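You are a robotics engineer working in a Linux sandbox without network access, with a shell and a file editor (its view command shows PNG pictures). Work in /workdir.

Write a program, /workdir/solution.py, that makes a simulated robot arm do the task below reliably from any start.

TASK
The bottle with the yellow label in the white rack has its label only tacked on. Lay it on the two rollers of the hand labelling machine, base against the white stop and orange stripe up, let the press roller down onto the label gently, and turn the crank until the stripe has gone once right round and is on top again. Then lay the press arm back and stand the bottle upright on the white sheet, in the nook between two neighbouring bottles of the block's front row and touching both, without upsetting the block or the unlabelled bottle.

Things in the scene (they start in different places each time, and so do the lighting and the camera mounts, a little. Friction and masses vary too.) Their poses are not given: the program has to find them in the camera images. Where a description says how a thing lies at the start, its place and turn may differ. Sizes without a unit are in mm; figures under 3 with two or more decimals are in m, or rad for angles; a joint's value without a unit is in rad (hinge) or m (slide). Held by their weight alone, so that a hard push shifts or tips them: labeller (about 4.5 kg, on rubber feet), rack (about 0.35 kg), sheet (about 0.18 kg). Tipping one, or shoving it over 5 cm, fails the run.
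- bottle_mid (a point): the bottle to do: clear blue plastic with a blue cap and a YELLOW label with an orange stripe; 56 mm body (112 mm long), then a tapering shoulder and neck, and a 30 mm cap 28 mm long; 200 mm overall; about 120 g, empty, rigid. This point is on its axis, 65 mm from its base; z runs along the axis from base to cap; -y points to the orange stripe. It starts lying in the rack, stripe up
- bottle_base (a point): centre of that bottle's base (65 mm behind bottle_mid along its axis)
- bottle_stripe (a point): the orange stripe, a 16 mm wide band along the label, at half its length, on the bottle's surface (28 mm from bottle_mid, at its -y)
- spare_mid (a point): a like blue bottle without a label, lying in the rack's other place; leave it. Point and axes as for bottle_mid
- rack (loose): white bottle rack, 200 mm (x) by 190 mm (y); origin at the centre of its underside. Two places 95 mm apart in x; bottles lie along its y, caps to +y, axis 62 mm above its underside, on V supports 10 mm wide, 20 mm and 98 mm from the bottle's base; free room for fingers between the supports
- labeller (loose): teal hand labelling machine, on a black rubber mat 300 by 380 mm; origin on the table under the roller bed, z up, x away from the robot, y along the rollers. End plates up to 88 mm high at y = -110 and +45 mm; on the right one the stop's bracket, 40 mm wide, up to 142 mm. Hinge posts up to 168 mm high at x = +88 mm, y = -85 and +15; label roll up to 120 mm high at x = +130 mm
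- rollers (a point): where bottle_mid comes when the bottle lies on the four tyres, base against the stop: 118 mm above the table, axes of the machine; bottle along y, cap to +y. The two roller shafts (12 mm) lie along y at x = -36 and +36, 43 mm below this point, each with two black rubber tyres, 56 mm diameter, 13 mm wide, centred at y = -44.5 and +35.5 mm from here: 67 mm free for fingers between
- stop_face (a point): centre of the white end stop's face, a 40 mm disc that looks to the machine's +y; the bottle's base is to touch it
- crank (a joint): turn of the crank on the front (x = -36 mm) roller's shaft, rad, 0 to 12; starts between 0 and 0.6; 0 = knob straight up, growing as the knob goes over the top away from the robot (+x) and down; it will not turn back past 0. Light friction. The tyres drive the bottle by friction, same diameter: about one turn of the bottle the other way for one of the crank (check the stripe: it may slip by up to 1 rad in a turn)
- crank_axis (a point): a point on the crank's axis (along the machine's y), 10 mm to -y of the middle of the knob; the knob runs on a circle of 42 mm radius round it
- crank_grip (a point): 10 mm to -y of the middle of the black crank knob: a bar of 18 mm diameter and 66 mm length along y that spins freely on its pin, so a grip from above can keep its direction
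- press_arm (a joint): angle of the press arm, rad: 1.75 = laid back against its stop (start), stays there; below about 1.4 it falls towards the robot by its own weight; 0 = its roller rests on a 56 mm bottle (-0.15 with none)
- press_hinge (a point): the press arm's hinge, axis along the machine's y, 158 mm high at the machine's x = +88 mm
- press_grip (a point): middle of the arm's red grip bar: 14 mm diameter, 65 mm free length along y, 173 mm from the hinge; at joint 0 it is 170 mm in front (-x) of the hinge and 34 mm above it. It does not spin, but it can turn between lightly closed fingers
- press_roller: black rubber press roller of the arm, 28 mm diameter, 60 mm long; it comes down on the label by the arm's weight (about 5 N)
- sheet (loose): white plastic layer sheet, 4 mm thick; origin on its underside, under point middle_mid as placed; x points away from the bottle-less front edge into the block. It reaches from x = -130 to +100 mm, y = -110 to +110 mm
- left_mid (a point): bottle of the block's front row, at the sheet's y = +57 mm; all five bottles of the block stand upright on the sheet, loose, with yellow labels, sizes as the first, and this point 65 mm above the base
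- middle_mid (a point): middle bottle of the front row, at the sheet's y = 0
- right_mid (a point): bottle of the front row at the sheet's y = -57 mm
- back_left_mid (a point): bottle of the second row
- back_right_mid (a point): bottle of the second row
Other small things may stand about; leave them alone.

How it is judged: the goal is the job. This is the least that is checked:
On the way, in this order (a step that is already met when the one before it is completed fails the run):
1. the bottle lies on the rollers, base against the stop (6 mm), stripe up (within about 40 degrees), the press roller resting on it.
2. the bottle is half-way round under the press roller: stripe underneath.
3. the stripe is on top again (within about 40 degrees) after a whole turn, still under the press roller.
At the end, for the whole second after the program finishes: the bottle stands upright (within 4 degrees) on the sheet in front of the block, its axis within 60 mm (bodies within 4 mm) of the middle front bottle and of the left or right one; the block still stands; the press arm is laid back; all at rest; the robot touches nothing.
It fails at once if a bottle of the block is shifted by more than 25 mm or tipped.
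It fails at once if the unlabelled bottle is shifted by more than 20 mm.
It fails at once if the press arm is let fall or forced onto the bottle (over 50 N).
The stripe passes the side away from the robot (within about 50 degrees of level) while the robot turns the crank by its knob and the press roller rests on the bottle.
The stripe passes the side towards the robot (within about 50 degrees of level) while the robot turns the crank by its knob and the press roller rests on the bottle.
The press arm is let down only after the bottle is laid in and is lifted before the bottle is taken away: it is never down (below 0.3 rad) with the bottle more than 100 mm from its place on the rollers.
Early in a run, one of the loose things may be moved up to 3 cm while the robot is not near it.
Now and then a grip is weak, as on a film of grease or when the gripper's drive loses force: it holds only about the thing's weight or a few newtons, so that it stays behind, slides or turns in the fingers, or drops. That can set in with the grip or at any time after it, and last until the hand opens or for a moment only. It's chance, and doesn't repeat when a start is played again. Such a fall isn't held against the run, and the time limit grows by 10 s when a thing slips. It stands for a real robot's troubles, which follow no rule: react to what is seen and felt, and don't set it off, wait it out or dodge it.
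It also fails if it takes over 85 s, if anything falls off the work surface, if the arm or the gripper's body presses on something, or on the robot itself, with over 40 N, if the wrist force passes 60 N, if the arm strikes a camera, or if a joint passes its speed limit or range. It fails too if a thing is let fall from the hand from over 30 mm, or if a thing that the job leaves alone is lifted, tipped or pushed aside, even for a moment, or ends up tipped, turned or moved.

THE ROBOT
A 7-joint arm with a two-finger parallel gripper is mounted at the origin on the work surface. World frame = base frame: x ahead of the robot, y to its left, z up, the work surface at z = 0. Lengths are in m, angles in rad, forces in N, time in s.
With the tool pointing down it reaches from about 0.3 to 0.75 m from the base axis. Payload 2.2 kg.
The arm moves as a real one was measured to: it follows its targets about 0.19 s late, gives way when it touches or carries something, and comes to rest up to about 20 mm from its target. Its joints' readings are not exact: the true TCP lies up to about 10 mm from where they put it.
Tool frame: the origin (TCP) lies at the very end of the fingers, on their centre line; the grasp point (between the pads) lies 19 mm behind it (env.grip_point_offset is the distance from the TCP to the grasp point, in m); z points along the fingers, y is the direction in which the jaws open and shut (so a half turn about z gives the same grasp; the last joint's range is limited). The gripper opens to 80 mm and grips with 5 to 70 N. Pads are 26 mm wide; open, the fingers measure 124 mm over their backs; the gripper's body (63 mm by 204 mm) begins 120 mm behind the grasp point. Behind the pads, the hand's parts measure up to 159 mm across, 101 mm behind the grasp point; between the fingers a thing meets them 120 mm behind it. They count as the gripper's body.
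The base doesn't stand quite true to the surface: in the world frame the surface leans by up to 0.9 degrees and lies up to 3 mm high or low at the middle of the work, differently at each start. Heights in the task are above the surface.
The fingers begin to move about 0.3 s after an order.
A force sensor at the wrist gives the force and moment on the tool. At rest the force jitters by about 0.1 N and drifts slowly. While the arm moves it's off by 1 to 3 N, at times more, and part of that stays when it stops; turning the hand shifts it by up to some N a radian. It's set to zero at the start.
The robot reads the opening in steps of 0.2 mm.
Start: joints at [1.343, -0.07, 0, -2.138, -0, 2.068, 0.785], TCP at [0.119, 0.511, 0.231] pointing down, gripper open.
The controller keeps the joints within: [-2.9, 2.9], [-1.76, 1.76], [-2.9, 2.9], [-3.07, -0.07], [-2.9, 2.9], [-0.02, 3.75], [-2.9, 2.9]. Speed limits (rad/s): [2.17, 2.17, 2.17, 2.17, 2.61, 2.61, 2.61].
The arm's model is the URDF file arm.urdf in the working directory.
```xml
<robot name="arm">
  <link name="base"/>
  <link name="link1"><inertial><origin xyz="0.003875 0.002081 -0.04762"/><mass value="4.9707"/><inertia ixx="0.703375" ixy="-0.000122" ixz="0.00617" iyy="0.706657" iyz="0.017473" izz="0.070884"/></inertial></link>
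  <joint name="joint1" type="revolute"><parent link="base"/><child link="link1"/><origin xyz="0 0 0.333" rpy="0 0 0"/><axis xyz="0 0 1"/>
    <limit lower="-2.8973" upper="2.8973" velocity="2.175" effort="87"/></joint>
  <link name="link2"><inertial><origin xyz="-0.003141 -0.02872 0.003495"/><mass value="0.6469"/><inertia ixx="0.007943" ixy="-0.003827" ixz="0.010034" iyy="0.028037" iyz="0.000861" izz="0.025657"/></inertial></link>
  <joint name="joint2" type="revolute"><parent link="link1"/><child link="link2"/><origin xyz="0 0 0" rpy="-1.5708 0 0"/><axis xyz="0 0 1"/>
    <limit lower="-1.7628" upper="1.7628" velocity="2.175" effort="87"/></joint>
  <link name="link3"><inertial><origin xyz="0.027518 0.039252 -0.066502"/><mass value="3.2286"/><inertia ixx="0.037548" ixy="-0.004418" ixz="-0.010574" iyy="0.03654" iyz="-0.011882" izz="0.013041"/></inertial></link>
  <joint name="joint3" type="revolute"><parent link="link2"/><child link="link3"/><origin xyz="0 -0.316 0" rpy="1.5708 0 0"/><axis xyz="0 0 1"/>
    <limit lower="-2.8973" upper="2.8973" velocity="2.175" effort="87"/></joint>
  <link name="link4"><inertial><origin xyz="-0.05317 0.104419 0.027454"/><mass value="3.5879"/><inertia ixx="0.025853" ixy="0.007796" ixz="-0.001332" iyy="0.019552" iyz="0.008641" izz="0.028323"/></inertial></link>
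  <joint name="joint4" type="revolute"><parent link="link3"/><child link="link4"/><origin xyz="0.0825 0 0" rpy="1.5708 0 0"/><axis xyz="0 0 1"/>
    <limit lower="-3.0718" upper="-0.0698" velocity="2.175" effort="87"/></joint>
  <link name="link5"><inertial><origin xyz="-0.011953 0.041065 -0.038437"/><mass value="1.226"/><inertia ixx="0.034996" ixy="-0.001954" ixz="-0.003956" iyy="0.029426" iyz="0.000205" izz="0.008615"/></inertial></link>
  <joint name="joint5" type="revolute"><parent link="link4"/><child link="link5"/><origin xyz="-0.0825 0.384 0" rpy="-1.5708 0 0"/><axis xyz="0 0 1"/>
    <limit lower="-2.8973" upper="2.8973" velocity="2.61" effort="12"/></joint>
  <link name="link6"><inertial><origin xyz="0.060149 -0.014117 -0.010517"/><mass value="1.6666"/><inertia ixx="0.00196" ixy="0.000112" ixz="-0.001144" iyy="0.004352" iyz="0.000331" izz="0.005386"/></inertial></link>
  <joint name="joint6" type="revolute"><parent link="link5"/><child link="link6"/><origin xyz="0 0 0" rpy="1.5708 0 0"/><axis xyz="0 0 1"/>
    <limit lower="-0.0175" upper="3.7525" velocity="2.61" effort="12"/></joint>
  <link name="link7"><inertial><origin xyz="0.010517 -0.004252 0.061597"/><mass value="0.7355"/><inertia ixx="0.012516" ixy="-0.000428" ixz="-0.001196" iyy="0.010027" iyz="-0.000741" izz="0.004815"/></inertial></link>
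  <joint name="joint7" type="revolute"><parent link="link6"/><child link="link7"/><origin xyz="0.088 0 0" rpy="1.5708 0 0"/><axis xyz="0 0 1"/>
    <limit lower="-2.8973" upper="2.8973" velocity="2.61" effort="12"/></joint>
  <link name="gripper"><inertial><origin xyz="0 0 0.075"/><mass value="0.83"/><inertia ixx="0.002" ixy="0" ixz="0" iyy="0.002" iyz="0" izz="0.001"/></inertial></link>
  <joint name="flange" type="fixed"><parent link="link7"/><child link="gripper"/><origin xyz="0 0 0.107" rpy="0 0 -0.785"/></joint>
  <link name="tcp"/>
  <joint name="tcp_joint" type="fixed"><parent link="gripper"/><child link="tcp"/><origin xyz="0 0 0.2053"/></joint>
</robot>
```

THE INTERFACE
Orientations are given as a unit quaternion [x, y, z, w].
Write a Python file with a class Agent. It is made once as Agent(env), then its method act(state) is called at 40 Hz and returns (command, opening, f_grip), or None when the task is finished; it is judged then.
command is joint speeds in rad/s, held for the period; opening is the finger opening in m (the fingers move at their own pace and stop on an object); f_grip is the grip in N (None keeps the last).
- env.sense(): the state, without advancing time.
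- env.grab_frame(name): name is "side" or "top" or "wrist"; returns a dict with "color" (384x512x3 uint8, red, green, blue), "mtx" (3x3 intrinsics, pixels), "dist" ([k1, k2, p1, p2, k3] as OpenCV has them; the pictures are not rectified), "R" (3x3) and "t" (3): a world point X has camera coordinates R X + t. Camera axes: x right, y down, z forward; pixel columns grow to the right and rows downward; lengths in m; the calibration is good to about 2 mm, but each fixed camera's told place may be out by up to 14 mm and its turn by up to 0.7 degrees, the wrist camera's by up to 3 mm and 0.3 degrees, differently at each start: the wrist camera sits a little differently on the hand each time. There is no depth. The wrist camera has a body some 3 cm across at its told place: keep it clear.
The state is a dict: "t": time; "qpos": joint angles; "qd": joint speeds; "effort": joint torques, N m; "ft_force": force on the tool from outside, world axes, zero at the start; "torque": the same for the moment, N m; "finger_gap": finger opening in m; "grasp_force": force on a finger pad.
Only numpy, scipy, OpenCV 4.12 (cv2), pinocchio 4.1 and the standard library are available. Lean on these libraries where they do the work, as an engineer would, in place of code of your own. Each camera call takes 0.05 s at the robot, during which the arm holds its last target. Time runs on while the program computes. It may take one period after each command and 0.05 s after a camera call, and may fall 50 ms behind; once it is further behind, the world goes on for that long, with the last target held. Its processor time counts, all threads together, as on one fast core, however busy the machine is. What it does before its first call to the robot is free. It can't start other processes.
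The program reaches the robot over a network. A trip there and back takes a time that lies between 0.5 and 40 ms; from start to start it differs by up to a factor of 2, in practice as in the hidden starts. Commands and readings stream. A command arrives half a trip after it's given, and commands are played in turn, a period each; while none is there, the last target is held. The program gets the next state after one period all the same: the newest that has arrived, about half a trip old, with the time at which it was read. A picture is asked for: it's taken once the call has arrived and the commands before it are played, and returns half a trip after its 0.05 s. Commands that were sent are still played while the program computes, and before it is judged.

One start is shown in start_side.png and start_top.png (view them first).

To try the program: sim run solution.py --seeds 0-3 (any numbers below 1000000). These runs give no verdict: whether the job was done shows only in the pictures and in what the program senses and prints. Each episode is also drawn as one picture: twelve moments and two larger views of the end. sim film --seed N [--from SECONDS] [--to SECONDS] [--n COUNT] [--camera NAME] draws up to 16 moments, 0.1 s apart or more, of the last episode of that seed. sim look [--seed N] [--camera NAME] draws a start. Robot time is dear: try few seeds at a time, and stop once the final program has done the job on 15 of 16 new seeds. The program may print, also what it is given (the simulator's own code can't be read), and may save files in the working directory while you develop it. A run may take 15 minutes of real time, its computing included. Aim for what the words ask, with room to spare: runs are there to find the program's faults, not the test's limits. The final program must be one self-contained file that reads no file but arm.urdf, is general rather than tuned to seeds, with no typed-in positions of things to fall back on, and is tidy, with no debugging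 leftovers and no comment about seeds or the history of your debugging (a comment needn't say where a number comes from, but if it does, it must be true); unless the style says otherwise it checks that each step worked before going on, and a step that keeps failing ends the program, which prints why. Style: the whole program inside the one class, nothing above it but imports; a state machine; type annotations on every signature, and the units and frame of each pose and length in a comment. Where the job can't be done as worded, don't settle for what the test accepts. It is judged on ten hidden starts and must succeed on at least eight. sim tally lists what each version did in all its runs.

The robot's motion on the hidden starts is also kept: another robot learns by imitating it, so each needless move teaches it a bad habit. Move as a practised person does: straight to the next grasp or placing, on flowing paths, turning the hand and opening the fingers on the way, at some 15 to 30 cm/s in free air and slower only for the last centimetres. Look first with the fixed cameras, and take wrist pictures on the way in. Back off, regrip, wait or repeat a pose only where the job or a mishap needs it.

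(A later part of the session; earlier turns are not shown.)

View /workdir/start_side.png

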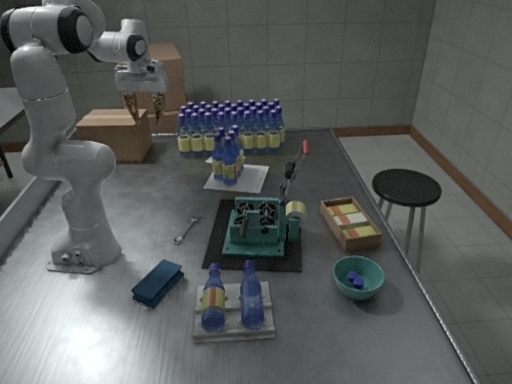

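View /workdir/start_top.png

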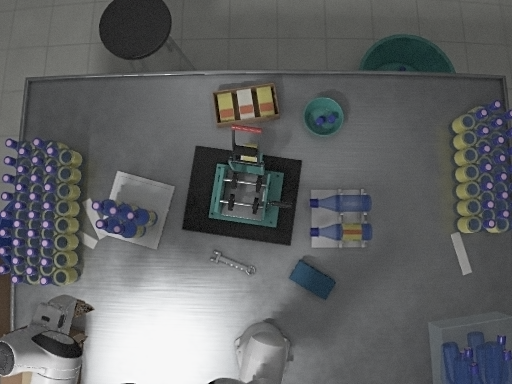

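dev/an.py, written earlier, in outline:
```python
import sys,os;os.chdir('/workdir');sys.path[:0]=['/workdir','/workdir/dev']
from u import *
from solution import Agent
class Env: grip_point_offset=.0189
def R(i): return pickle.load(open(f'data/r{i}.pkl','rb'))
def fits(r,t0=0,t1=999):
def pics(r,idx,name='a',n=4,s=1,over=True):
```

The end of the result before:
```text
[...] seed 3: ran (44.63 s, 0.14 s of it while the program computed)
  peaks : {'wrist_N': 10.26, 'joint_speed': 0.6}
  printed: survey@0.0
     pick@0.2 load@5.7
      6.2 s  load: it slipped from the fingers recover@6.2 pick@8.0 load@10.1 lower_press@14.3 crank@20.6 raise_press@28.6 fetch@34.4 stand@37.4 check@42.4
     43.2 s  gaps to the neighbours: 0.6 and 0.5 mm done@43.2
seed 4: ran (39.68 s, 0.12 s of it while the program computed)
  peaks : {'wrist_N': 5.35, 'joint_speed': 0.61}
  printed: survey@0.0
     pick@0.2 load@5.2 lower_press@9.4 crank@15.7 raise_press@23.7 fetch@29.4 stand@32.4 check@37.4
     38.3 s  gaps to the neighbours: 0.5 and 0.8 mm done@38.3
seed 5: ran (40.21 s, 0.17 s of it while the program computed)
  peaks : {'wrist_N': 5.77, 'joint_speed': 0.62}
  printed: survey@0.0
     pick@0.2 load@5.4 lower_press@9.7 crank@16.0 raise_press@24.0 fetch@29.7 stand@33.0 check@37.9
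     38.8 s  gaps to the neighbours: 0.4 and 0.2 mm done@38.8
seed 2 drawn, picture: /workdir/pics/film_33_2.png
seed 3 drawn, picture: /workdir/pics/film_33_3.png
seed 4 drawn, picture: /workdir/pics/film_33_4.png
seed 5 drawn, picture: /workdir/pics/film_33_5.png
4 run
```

```bash
cd /workdir/dev && python3 -c "
from an import *; r=R(2); fits(r,5,27); 
idx=[i for i,v in enumerate(r['V']) if 7<v['t']<27]; pics(r,idx[:20],'a'); curves(r,'b',7,28)
for l in r['L']:
  if 8<l['t']<11 or 24<l['t']<27.5:
    M=pin.SE3(l['poses']['machine']);B=pin.SE3(l['poses']['bottle']);a.state=l;a.joint_error=l['je']
    if l['held']: B=a.hand()*B
    if round(l['t']*40)%4==0: print(round(l['t'],2),l['seg'],l['held'],((M.inverse()*B).translation-a.ROLLERS)*1e3,(M.inverse()*B).rotation[:,1],l['ft_force'].round(1),l['finger_gap'])
"
```

```text
 4  6.14 s4  bottle H sh 0.88 n 243 [ 0.6 -0.4 -1.6] [-0.1 -0.2  0.2] chi 0 sd [0.2 0.1 0.3 0.2 0.2 0.1]
 5  7.34 s4  bottle H sh 0.83 n 229 [ 0.2  0.  -0.1] [0.  0.2 0.1] chi 0 sd [0.2 0.1 0.3 0.2 0.2 0.1]
 5  7.34 s4  machineH sh 1.00 n 108 [10.9  1.4  1.5] [-0.1 -0.1  0. ] chi 0 sd [0.5 0.3 1.3 0.4 0.4 0.2]
 6  7.82 s4  bottle H sh 0.85 n 234 [-0.  0. -0.] [ 0.  -0.1  0. ] chi 0 sd [0.1 0.1 0.3 0.2 0.2 0.1]
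 6  7.82 s4  machineH sh 0.78 n 179 [0.6 0.3 0.6] [ 0.4 -0.3 -0. ] chi 2 sd [0.2 0.3 0.6 0.2 0.2 0.1]
 7  8.17 s4  bottle H sh 0.83 n 232 [-0.  0. -0.] [-0. -0.  0.] chi 0 sd [0.1 0.1 0.2 0.2 0.2 0.1]
 7  8.17 s4  machineH sh 0.77 n 187 [0.3 0.  0.4] [ 0.2 -0.  -0. ] chi 1 sd [0.2 0.2 0.4 0.1 0.2 0.1]
 8  8.53 s5  bottle H sh 0.85 n 236 [-0.1 -0.1  0. ] [ 0.1 -0.   0. ] chi 0 sd [0.2 0.1 0.3 0.2 0.2 0.1]
 8  8.53 s5  machineH sh 0.72 n 149 [-0.1 -0.9  0. ] [ 0.1  0.  -0. ] chi 2 sd [0.2 0.2 0.3 0.1 0.1 0.1]
 9 10.25 s7  bottle   sh 0.80 n 264 [-1.1  1.7 -0.2] [-0.2 -1.5  0.1] chi 1 sd [0.1 0.1 0.2 0.2 0.2 0.1]
10 11.12 s8  machine  sh 0.73 n 230 [-0.6 -0.4  0.1] [-0.1 -0.2 -0.1] chi 3 sd [0.1 0.1 0.3 0.1 0.1 0.1]
10 11.12 s8  part     sh 0.29 n   8 [-0.7 -0.1 -0. ] [ 0. -0.  0.] chi 0 sd [0.5 0.5 0.1 0.  0.  0. ]
10 11.12 s8  bottle   sh 0.89 n 234 [ 0.5 -0.1  1. ] [ 0.2 -0.6  1.7] chi 0 sd [0.1 0.2 0.5 0.4 0.3 0.1]
11 11.36 s9  bottle   sh 0.90 n 233 [ 0.1 -0.  -0.1] [0.2 1.4 0. ] chi 0 sd [0.1 0.2 0.5 0.4 0.3 0.1]
12 11.76 s10 bottle   sh 0.83 n 236 [ 0.   0.  -0.3] [ 0.1 -0.  -0. ] chi 0 sd [0.1 0.2 0.4 0.3 0.2 0.1]
13 13.38 s12 bottle H sh 0.82 n 226 [-0.1 -0.5 -1.9] [-0.4 -0.1  0.2] chi 1 sd [0.2 0.1 0.3 0.2 0.2 0.1]
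13 13.38 s12 machineH sh 0.58 n 125 [ 0.  -0.1 -0.1] [ 0.1 -0.2  0. ] chi 2 sd [0.2 0.1 0.3 0.1 0.1 0.1]
14 13.59 s12 bottle H sh 0.82 n 230 [ 0.1  0.  -0.2] [-0.   0.1  0. ] chi 0 sd [0.2 0.1 0.3 0.2 0.2 0.1]
14 13.59 s12 machineH sh 0.64 n 137 [-0.1 -0.2  0.3] [ 0. -0. -0.] chi 1 sd [0.2 0.1 0.3 0.1 0.1 0.1]
15 13.97 s13 bottle H sh 0.82 n 228 [-0. -0.  0.] [ 0. -0.  0.] chi 0 sd [0.2 0.1 0.3 0.2 0.2 0.1]
15 13.97 s13 machineH sh 0.71 n 148 [-0.2 -0.1 -0. ] [0. 0. 0.] chi 0 sd [0.2 0.2 0.3 0.1 0.1 0.1]
16 15.69 s15 bottle   sh 0.79 n 256 [-0.5  1.7  0.2] [-0.1 -1.1 -0.1] chi 0 sd [0.1 0.1 0.2 0.2 0.2 0.1]
17 16.57 s16 machine  sh 0.76 n 241 [-0.4 -0.2  0.2] [-0.  -0.1 -0. ] chi 1 sd [0.1 0.1 0.3 0.1 0.1 0.1]
17 16.57 s16 part     sh 0.29 n   8 [ 1.   0.3 -0. ] [-0.  0. -0.] chi 0 sd [0.4 0.4 0.1 0.  0.  0. ]
17 16.57 s16 bottle   sh 0.90 n 239 [0.5 0.1 0.8] [-0.1 -2.3  1.6] chi 0 sd [0.1 0.2 0.5 0.4 0.3 0.1]
18 16.80 s17 bottle   sh 0.90 n 235 [ 0.2 -0.  -0.1] [ 0.  -0.3  0. ] chi 0 sd [0.1 0.2 0.5 0.4 0.3 0.1]
19 17.20 s18 bottle   sh 0.85 n 238 [ 0.1  0.1 -0.2] [ 0.1 -0.1  0. ] chi 0 sd [0.1 0.2 0.4 0.3 0.2 0.1]
20 18.82 s20 bottle H sh 0.82 n 225 [-0.1 -0.3 -1.7] [-0.5 -0.   0.1] chi 1 sd [0.1 0.1 0.3 0.3 0.2 0.1]
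20 18.82 s20 machineH sh 0.59 n 129 [ 0.1 -0.  -0.1] [ 0.1 -0.1  0. ] chi 1 sd [0.2 0.1 0.2 0.1 0.1 0.1]
21 19.03 s20 bottle H sh 0.84 n 230 [ 0.1 -0.  -0.1] [0.  0.1 0. ] chi 0 sd [0.1 0.1 0.3 0.2 0.2 0.1]
21 19.03 s20 machineH sh 0.64 n 136 [-0.  -0.1  0.2] [ 0.  0. -0.] chi 0 sd [0.1 0.1 0.3 0.1 0.1 0.1]
22 19.41 s21 bottle H sh 0.83 n 226 [ 0. -0. -0.] [0. 0. 0.] chi 0 sd [0.1 0.1 0.3 0.2 0.2 0.1]
22 19.41 s21 machineH sh 0.70 n 148 [-0.1 -0.  -0. ] [0. 0. 0.] chi 0 sd [0.2 0.2 0.3 0.1 0.1 0.1]
23 21.13 s23 bottle   sh 0.81 n 266 [-0.4  1.8  0.5] [ 0.1 -1.  -0.1] chi 0 sd [0.1 0.1 0.2 0.2 0.2 0.1]
24 22.02 s24 machine  sh 0.75 n 239 [-0.4 -0.2  0.1] [-0. -0. -0.] chi 1 sd [0.1 0.1 0.3 0.1 0.1 0.1]
24 22.02 s24 part     sh 0.39 n  11 [ 1.3  0.4 -0. ] [-0.  0. -0.] chi 0 sd [0.6 0.5 0.1 0.  0.  0. ]
24 22.02 s24 bottle   sh 0.89 n 236 [ 1.7 -0.2  0.6] [-0.2 -3.8  1.6] chi 0 sd [0.1 0.2 0.5 0.4 0.4 0.1]
25 22.24 s25 bottle   sh 0.88 n 228 [ 0.1 -0.  -0.2] [-0.1  0.2 -0. ] chi 0 sd [0.1 0.2 0.5 0.4 0.4 0.1]
26 22.62 s26 bottle   sh 0.88 n 245 [-0.   0.2 -0.2] [ 0.  -0.1  0. ] chi 0 sd [0.1 0.2 0.4 0.3 0.2 0.1]
27 24.27 s28 bottle H sh 0.79 n 217 [ 0.1 -0.2 -1.6] [-0.7 -0.   0. ] chi 1 sd [0.1 0.1 0.3 0.3 0.2 0.1]
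27 24.27 s28 machineH sh 0.61 n 131 [ 0.1  0.  -0.1] [ 0.  -0.1  0. ] chi 1 sd [0.1 0.1 0.2 0.1 0.1 0.1]
28 24.48 s28 bottle H sh 0.83 n 228 [ 0.1 -0.  -0.1] [-0.   0.1  0. ] chi 0 sd [0.1 0.1 0.3 0.2 0.2 0.1]
28 24.48 s28 machineH sh 0.62 n 130 [-0.  -0.1  0.1] [ 0. -0. -0.] chi 0 sd [0.1 0.1 0.3 0.1 0.1 0.1]
29 24.85 s29 bottle H sh 0.82 n 226 [ 0.  0. -0.] [0. 0. 0.] chi 0 sd [0.2 0.1 0.3 0.2 0.2 0.1]
29 24.85 s29 machineH sh 0.70 n 148 [-0.1 -0.   0. ] [-0.  0.  0.] chi 0 sd [0.2 0.2 0.3 0.1 0.1 0.1]
30 26.58 s31 bottle   sh 0.79 n 260 [-0.6  1.5  0.3] [-0.  -1.  -0.1] chi 0 sd [0.1 0.1 0.2 0.2 0.2 0.1]
8.09 4 True [-19.4281 -49.1667 111.4759] [-0.0247  0.9997 -0.0055] [-0.7  0.5  1.7] 0.053301
8.3 5 True [-10.5355  -8.0507  84.2282] [-0.0079  1.     -0.0046] [-0.2  2.2 -0.8] 0.053301
8.4 5 True [-6.8529  3.95   67.8383] [-0.0017  1.     -0.0038] [ 1.   1.3 -1.1] 0.053301
8.5 5 True [-2.9771  9.2253 53.2571] [ 0.0043  1.     -0.0043] [ 0.7 -0.1 -2.1] 0.053301
8.6 5 True [-0.8516 10.5872 43.1623] [ 0.006  1.    -0.005] [ 1.   0.1 -2.3] 0.053301
8.7 5 True [-0.9291  9.9449 37.2145] [ 0.0068  1.     -0.0044] [ 0.3 -0.2 -1.2] 0.053301
8.8 5 True [-1.5043  9.843  32.4806] [ 0.0065  1.     -0.0038] [0.  0.  0.1] 0.053301
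8.9 6 True [-2.019   9.6322 25.6353] [ 0.0053  1.     -0.0034] [-0.   0.6 -0.3] 0.053301
9.0 6 True [-2.2487  8.7883 17.3001] [ 0.0042  1.     -0.0033] [-1.3  0.3 -0.7] 0.053301
9.1 6 True [-2.1464  7.5971  9.3231] [ 0.0034  1.     -0.0032] [-0.4 -0.1 -1.3] 0.053301
9.2 6 True [-1.5739  5.7267  4.0392] [ 0.0024  1.     -0.0035] [ 0.4  0.7 -2.3] 0.053301
9.3 6 True [-1.1157  4.1108  2.2644] [ 0.0015  1.     -0.0022] [-3.6  2.3  3. ] 0.053301
9.4 6 True [-1.1363  4.099   2.2825] [0.0003 1.     0.0002] [-2.8  2.9  3. ] 0.053301
9.5 6 True [-1.0822  4.0929  2.3294] [-0.0008  1.      0.0015] [-2.8  3.5  2.9] 0.053301
9.6 6 True [-1.079   3.9776  2.3195] [-0.0013  1.      0.0015] [-3.1  3.9  3.1] 0.053301
9.7 6 True [-1.0127  3.9423  2.3771] [-0.0013  1.      0.0015] [-3.3  4.5  3.5] 0.053301
9.8 6 True [-1.0397  3.9853  2.3322] [-0.0013  1.      0.0015] [-3.2  4.5  3.7] 0.053301
9.9 6 True [-1.0111  3.9903  2.3189] [-0.0013  1.      0.0016] [-2.7  3.6  2.4] 0.054116000000000004
10.0 7 False [-0.4916  2.8469  2.1821] [-0.0014  1.      0.0016] [-0.7  0.8  1.2] 0.061777
10.1 7 False [-0.4916  2.8469  2.1821] [-0.0014  1.      0.0016] [ 0.5 -0.4  0. ] 0.071068
10.2 7 False [-0.4916  2.8469  2.1821] [-0.0014  1.      0.0016] [-0.3 -0.8 -0.3] 0.073676
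10.4 8 False [-1.6602  4.3651  1.9635] [-0.0026  1.      0.0024] [-0.5  0.   0. ] 0.074002
10.5 8 False [-1.6602  4.3651  1.9635] [-0.0026  1.      0.0024] [-0.6  0.2  2.7] 0.074002
10.6 8 False [-1.6602  4.3651  1.9635] [-0.0026  1.      0.0024] [-0.5  0.4  0.6] 0.074002
10.7 8 False [-1.6602  4.3651  1.9635] [-0.0026  1.      0.0024] [ 0.3  1.2 -2. ] 0.074002
10.8 8 False [-1.6602  4.3651  1.9635] [-0.0026  1.      0.0024] [-0.6 -0.  -1. ] 0.074002
10.9 8 False [-1.6602  4.3651  1.9635] [-0.0026  1.      0.0024] [-0.3 -0.1  2. ] 0.074002
24.1 27 True [-0.2535  4.1814  0.3911] [-0.0007  1.     -0.0048] [ 0.1  0.1 -1. ] 0.053301
24.2 27 True [-0.2089  4.2039  0.5629] [-0.0007  1.     -0.0047] [-0.1 -0.  -1. ] 0.053301
24.4 28 True [-2.5319  3.6916 16.9614] [ 0.0009  1.     -0.0061] [-0.3 -0.3 -1.2] 0.053301
24.6 29 True [-5.6176  2.6998 42.7738] [ 0.0028  1.     -0.0064] [-0.1 -0.  -0.1] 0.053301
24.7 29 True [-4.9382  3.0603 49.1882] [ 0.0025  1.     -0.0067] [-1.  -0.9 -0.7] 0.053301
24.8 29 True [-2.9461  4.8756 49.9244] [ 0.0008  1.     -0.0066] [-0.1  0.5 -0.2] 0.053301
25.01 29 True [-0.8055  7.1301 36.3678] [ 0.0033  1.     -0.0052] [-0.2  1.4 -1.2] 0.053301
25.11 29 True [ 0.0385  7.4372 29.8858] [ 0.0027  1.     -0.0047] [-0.2  0.1 -1.6] 0.053301
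25.21 30 True [ 0.4301  7.6578 23.8188] [ 0.0022  1.     -0.0038] [ 0.1  0.3 -0.9] 0.053301
25.31 30 True [ 0.3407  7.8182 17.1543] [ 0.0017  1.     -0.0029] [ 0.   0.4 -1.6] 0.053301
25.41 30 True [ 0.0552  7.7608 10.1734] [ 0.0015  1.     -0.0022] [-0.5  0.8 -1.2] 0.053301
25.51 30 True [-0.089   6.7881  4.8169] [ 0.003   1.     -0.0015] [-0.6  0.2 -0.8] 0.053301
25.61 30 True [-0.0128  4.5933  2.3708] [ 0.0045  1.     -0.0016] [-0.2  0.4 -1.1] 0.053301
25.71 30 True [0.0449 2.9851 1.9984] [ 0.0031  1.     -0.002 ] [-2.5  2.5  2.4] 0.053301
25.81 30 True [-0.0063  2.994   1.9502] [ 0.0022  1.     -0.0011] [-2.3  2.7  2.3] 0.053301
25.91 30 True [-0.0539  2.9208  1.8651] [ 0.0016  1.     -0.0001] [-2.7  3.   2.8] 0.053301
26.01 30 True [-0.0665  2.8874  1.8423] [0.0006 1.     0.    ] [-2.8  3.6  3. ] 0.053301
26.11 30 True [-0.119   2.8379  1.7897] [ 0.      1.     -0.0001] [-2.8  3.8  3.3] 0.053301
26.21 30 True [-0.2161  2.8618  1.6951] [-0.0007  1.     -0.0003] [-2.9  4.   3.7] 0.053301
26.31 31 False [-0.0093  1.7642  1.4785] [-0.002   1.     -0.0006] [-0.7  0.5  0.2] 0.059495
26.41 31 False [-0.0093  1.7642  1.4785] [-0.002   1.     -0.0006] [0.1 0.  0.6] 0.068949
26.51 31 False [-0.0093  1.7642  1.4785] [-0.002   1.     -0.0006] [-0.3 -0.3 -0.3] 0.07335
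26.71 32 False [-0.7173  3.1752  1.7441] [-0.0012  1.      0.0012] [ 0.3  0.2 -0.7] 0.074002
26.81 32 False [-0.7173  3.1752  1.7441] [-0.0012  1.      0.0012] [-1.2 -1.1  1. ] 0.074002
26.91 32 False [-0.7173  3.1752  1.7441] [-0.0012  1.      0.0012] [-1.1  0.1 -1.6] 0.074002
27.01 32 False [-0.7173  3.1752  1.7441] [-0.0012  1.      0.0012] [-1.7  1.5 -1.9] 0.069927
27.11 32 False [-0.7173  3.1752  1.7441] [-0.0012  1.      0.0012] [-0.4  0.6 -1.4] 0.060799
27.21 32 False [-0.7173  3.1752  1.7441] [-0.0012  1.      0.0012] [ 1.6 -0.2 -1.5] 0.051997
27.31 32 False [-0.7173  3.1752  1.7441] [-0.0012  1.      0.0012] [-0.6  0.7 -0.3] 0.050204
27.41 32 False [-0.7173  3.1752  1.7441] [-0.0012  1.      0.0012] [-2.8  0.8  0.2] 0.050041
```

```bash
cd /workdir/dev && cat >> an.py <<'P'
def rel(l,frame='machine'):
    M=pin.SE3(l['poses'][frame]);B=pin.SE3(l['poses']['bottle']);a.state=l;a.joint_error=l['je']
    if l['held']: B=a.hand()*B
    return M.inverse()*B
def events(r):
    L=r['L'];return [i for i in range(1,len(L)) if L[i-1]['held'] and not L[i]['held']]
P
python3 -c "
from an import *
for s in (1,3,4,5):
  r=R(s);L=r['L'];print('seed',s)
  for e in events(r)[-2:-1]:
    for l in L[e-44:e+1:4]+[L[e+16]]:
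      T=rel(l);print(round(l['t'],2),l['seg'],((T.translation-a.ROLLERS)*1e3).round(1),T.rotation[:,1].round(3),l['ft_force'].round(1),l['finger_gap'])
  for v,w in zip(r['V'],r['V'][1:]):
    if w['held'] and not v['held']: print('before grasp',((pin.SE3(v['poses']['machine']).inverse()*pin.SE3(v['poses']['bottle'])).translation-a.ROLLERS)*1e3)
r=R(3);curves(r,'b',3,15);pics(r,range(1,13),'a')
"
```

```text
seed 1
8.48 6 [-2.3  8.6 26.2] [ 0.008  1.    -0.   ] [ 0.6  1.4 -0.4] 0.053301
8.58 6 [-2.5  8.5 18.6] [ 0.006  1.    -0.001] [ 0.3  1.8 -0.4] 0.053301
8.68 6 [-2.5  7.9 10.5] [ 0.005  1.    -0.001] [ 0.3  1.3 -1.1] 0.053301
8.78 6 [-2.1  6.4  4.5] [ 0.004  1.    -0.001] [ 0.5  1.1 -1.1] 0.053301
8.88 6 [-1.1  4.1  2. ] [ 0.003  1.    -0.002] [ 0.2  0.9 -0.3] 0.053301
8.98 6 [-0.6  1.5  1.5] [ 0.002  1.    -0.002] [ 0.3  1.2 -0.1] 0.053301
9.08 6 [-0.5 -0.5  1.4] [ 0.001  1.    -0.001] [-0.5  2.8  0.8] 0.053301
9.18 6 [-0.5 -0.4  1.4] [0. 1. 0.] [0.3 2.2 0.3] 0.053301
9.28 6 [-0.5 -0.4  1.4] [-0.  1.  0.] [0.4 2.3 0.2] 0.053301
9.38 6 [-0.5 -0.4  1.4] [-0.  1. -0.] [0.  2.3 0.3] 0.053301
9.48 6 [-0.4 -0.4  1.4] [-0.  1.  0.] [0.2 2.7 0.5] 0.053301
9.58 7 [-0.4 -0.9  1.4] [0.001 1.    0.   ] [0.1 1.7 1.2] 0.059495
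10.03 8 [-0.4 -0.3  1.4] [-0.001  1.     0.002] [0.9 0.8 0.2] 0.074002
before grasp [  35.5948 -410.4886  -56.5206]
before grasp [-0.4733  0.5847  0.6603]
seed 3
12.93 11 [-1.9 10.1 26.1] [ 0.021  0.996 -0.086] [ 0.4  1.4 -1.4] 0.05216
13.03 11 [-2.2  9.6 19.4] [ 0.013  0.999 -0.05 ] [ 0.4  0.3 -0.2] 0.05216
13.12 11 [-2.6  7.8 11.8] [ 0.005  1.    -0.019] [-0.9 -0.8 -0.5] 0.05216
13.22 11 [-2.9  5.3  5.4] [ 0.001  1.    -0.005] [-1.1 -0.1 -1.4] 0.05216
13.32 11 [-2.3  3.2  2.8] [-0.     1.    -0.001] [-0.5  0.3  0. ] 0.05216
13.43 11 [-1.6  1.4  2.6] [-0.     1.    -0.001] [-0.6  0.1 -0.3] 0.05216
13.53 11 [-1.3 -0.2  2. ] [-0.     1.    -0.002] [-0.8  2.4 -0.7] 0.05216
13.62 11 [-1.1 -0.2  1.7] [-0.001  1.    -0.001] [-0.6  0.9  0.2] 0.05216
13.72 11 [-1.1 -0.3  1.7] [-0.001  1.    -0.001] [-0.7  1.5  0.2] 0.05216
13.82 11 [-1.1 -0.2  1.7] [-0.001  1.    -0.001] [-0.6  1.2  0.2] 0.05216
13.93 11 [-1.1 -0.2  1.7] [-0.001  1.    -0.001] [-0.4  1.8  0.2] 0.05216
14.03 12 [-1.1 -0.5  1.6] [-0.     1.    -0.001] [-0.9  0.7  0.3] 0.058354
14.48 13 [-0.7 -0.1  1.4] [ 0.001  1.    -0.003] [ 0.2  0.4 -0.9] 0.074002
before grasp [ -60.9948 -347.1031  -55.3035]
before grasp [ -61.4411 -349.1888  -56.069 ]
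before grasp [-0.493   0.0767  0.5282]
seed 4
8.04 6 [-1.3 10.5 28.2] [0.003 1.    0.002] [-0.1 -0.2 -1.2] 0.053301
8.14 6 [-1.6 10.1 20. ] [0.001 1.    0.002] [-0.2 -1.1 -1.1] 0.053301
8.24 6 [-1.6  9.3 11.6] [0.001 1.    0.001] [ 0.2 -0.4 -1.8] 0.053301
8.34 6 [-1.4  7.9  5.3] [0.002 1.    0.002] [-0.4  0.3 -2.3] 0.053301
8.44 6 [-0.9  5.6  2.4] [0.004 1.    0.002] [-0.5  0.1 -2.1] 0.053301
8.54 6 [-0.4  2.7  1.8] [0.004 1.    0.001] [-0.8 -0.1 -1.9] 0.053301
8.64 6 [0.  0.2 1.4] [0.003 1.    0.001] [-1.9  5.5 -0.1] 0.053301
8.74 6 [-0.2  0.3  1.2] [0.001 1.    0.   ] [-1.4  1.2 -0.5] 0.053301
8.84 6 [-0.2  0.3  1.2] [0. 1. 0.] [-1.3  1.1 -0.4] 0.053301
8.94 6 [-0.2  0.3  1.2] [0. 1. 0.] [-1.4  1.3 -0.6] 0.053301
9.04 6 [-0.1  0.3  1.3] [0. 1. 0.] [-1.5  1.1 -0.3] 0.053301
9.14 7 [ 0.  -0.2  1.3] [0.001 1.    0.   ] [ 0.3 -0.5  0. ] 0.059495
9.59 8 [-0.4  0.4  1.2] [-0.001  1.     0.002] [-0.5 -0.4  0. ] 0.074002
before grasp [ -95.804  -360.1647  -50.5701]
before grasp [-0.8425 -0.1114  0.5058]
seed 5
8.32 6 [-1.6 10.  25.5] [ 0.003  1.    -0.007] [-1.3  0.4 -1.4] 0.053301
8.43 6 [-1.8  9.4 18. ] [ 0.002  1.    -0.005] [-1.  -0.4 -2.9] 0.053301
8.53 6 [-2.   8.3 10.2] [ 0.002  1.    -0.003] [-1.9 -0.1 -2.9] 0.053301
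8.62 6 [-1.7  6.8  4.5] [ 0.001  1.    -0.002] [-1.5  0.3 -2.5] 0.053301
8.72 6 [-1.   4.7  2.2] [ 0.001  1.    -0.001] [-0.4 -0.1 -2. ] 0.053301
8.82 6 [-0.5  2.8  2. ] [ 0.001  1.    -0.   ] [-3.6  2.   1.2] 0.053301
8.93 6 [-0.5  2.7  1.9] [-0.     1.     0.001] [-3.9  1.9  1.3] 0.053301
9.03 6 [-0.5  2.7  2. ] [-0.001  1.     0.002] [-4.   2.4  1.4] 0.053301
9.12 6 [-0.5  2.7  2. ] [-0.001  1.     0.002] [-4.   2.7  1.4] 0.053301
9.22 6 [-0.5  2.5  1.9] [-0.001  1.     0.002] [-4.1  3.   1.3] 0.053301
9.32 6 [-0.5  2.1  1.9] [-0.001  1.     0.001] [-4.2  3.4  2.6] 0.053301
9.43 7 [-0.   1.   1.9] [-0.     1.     0.001] [-2.2  0.6 -0.7] 0.059495
9.88 8 [-0.8  2.2  1.7] [-0.     1.    -0.001] [-2.2 -0.1 -0.2] 0.074002
before grasp [ -24.6708 -362.0596  -57.0754]
before grasp [-0.8213  2.9474  0.6932]
```

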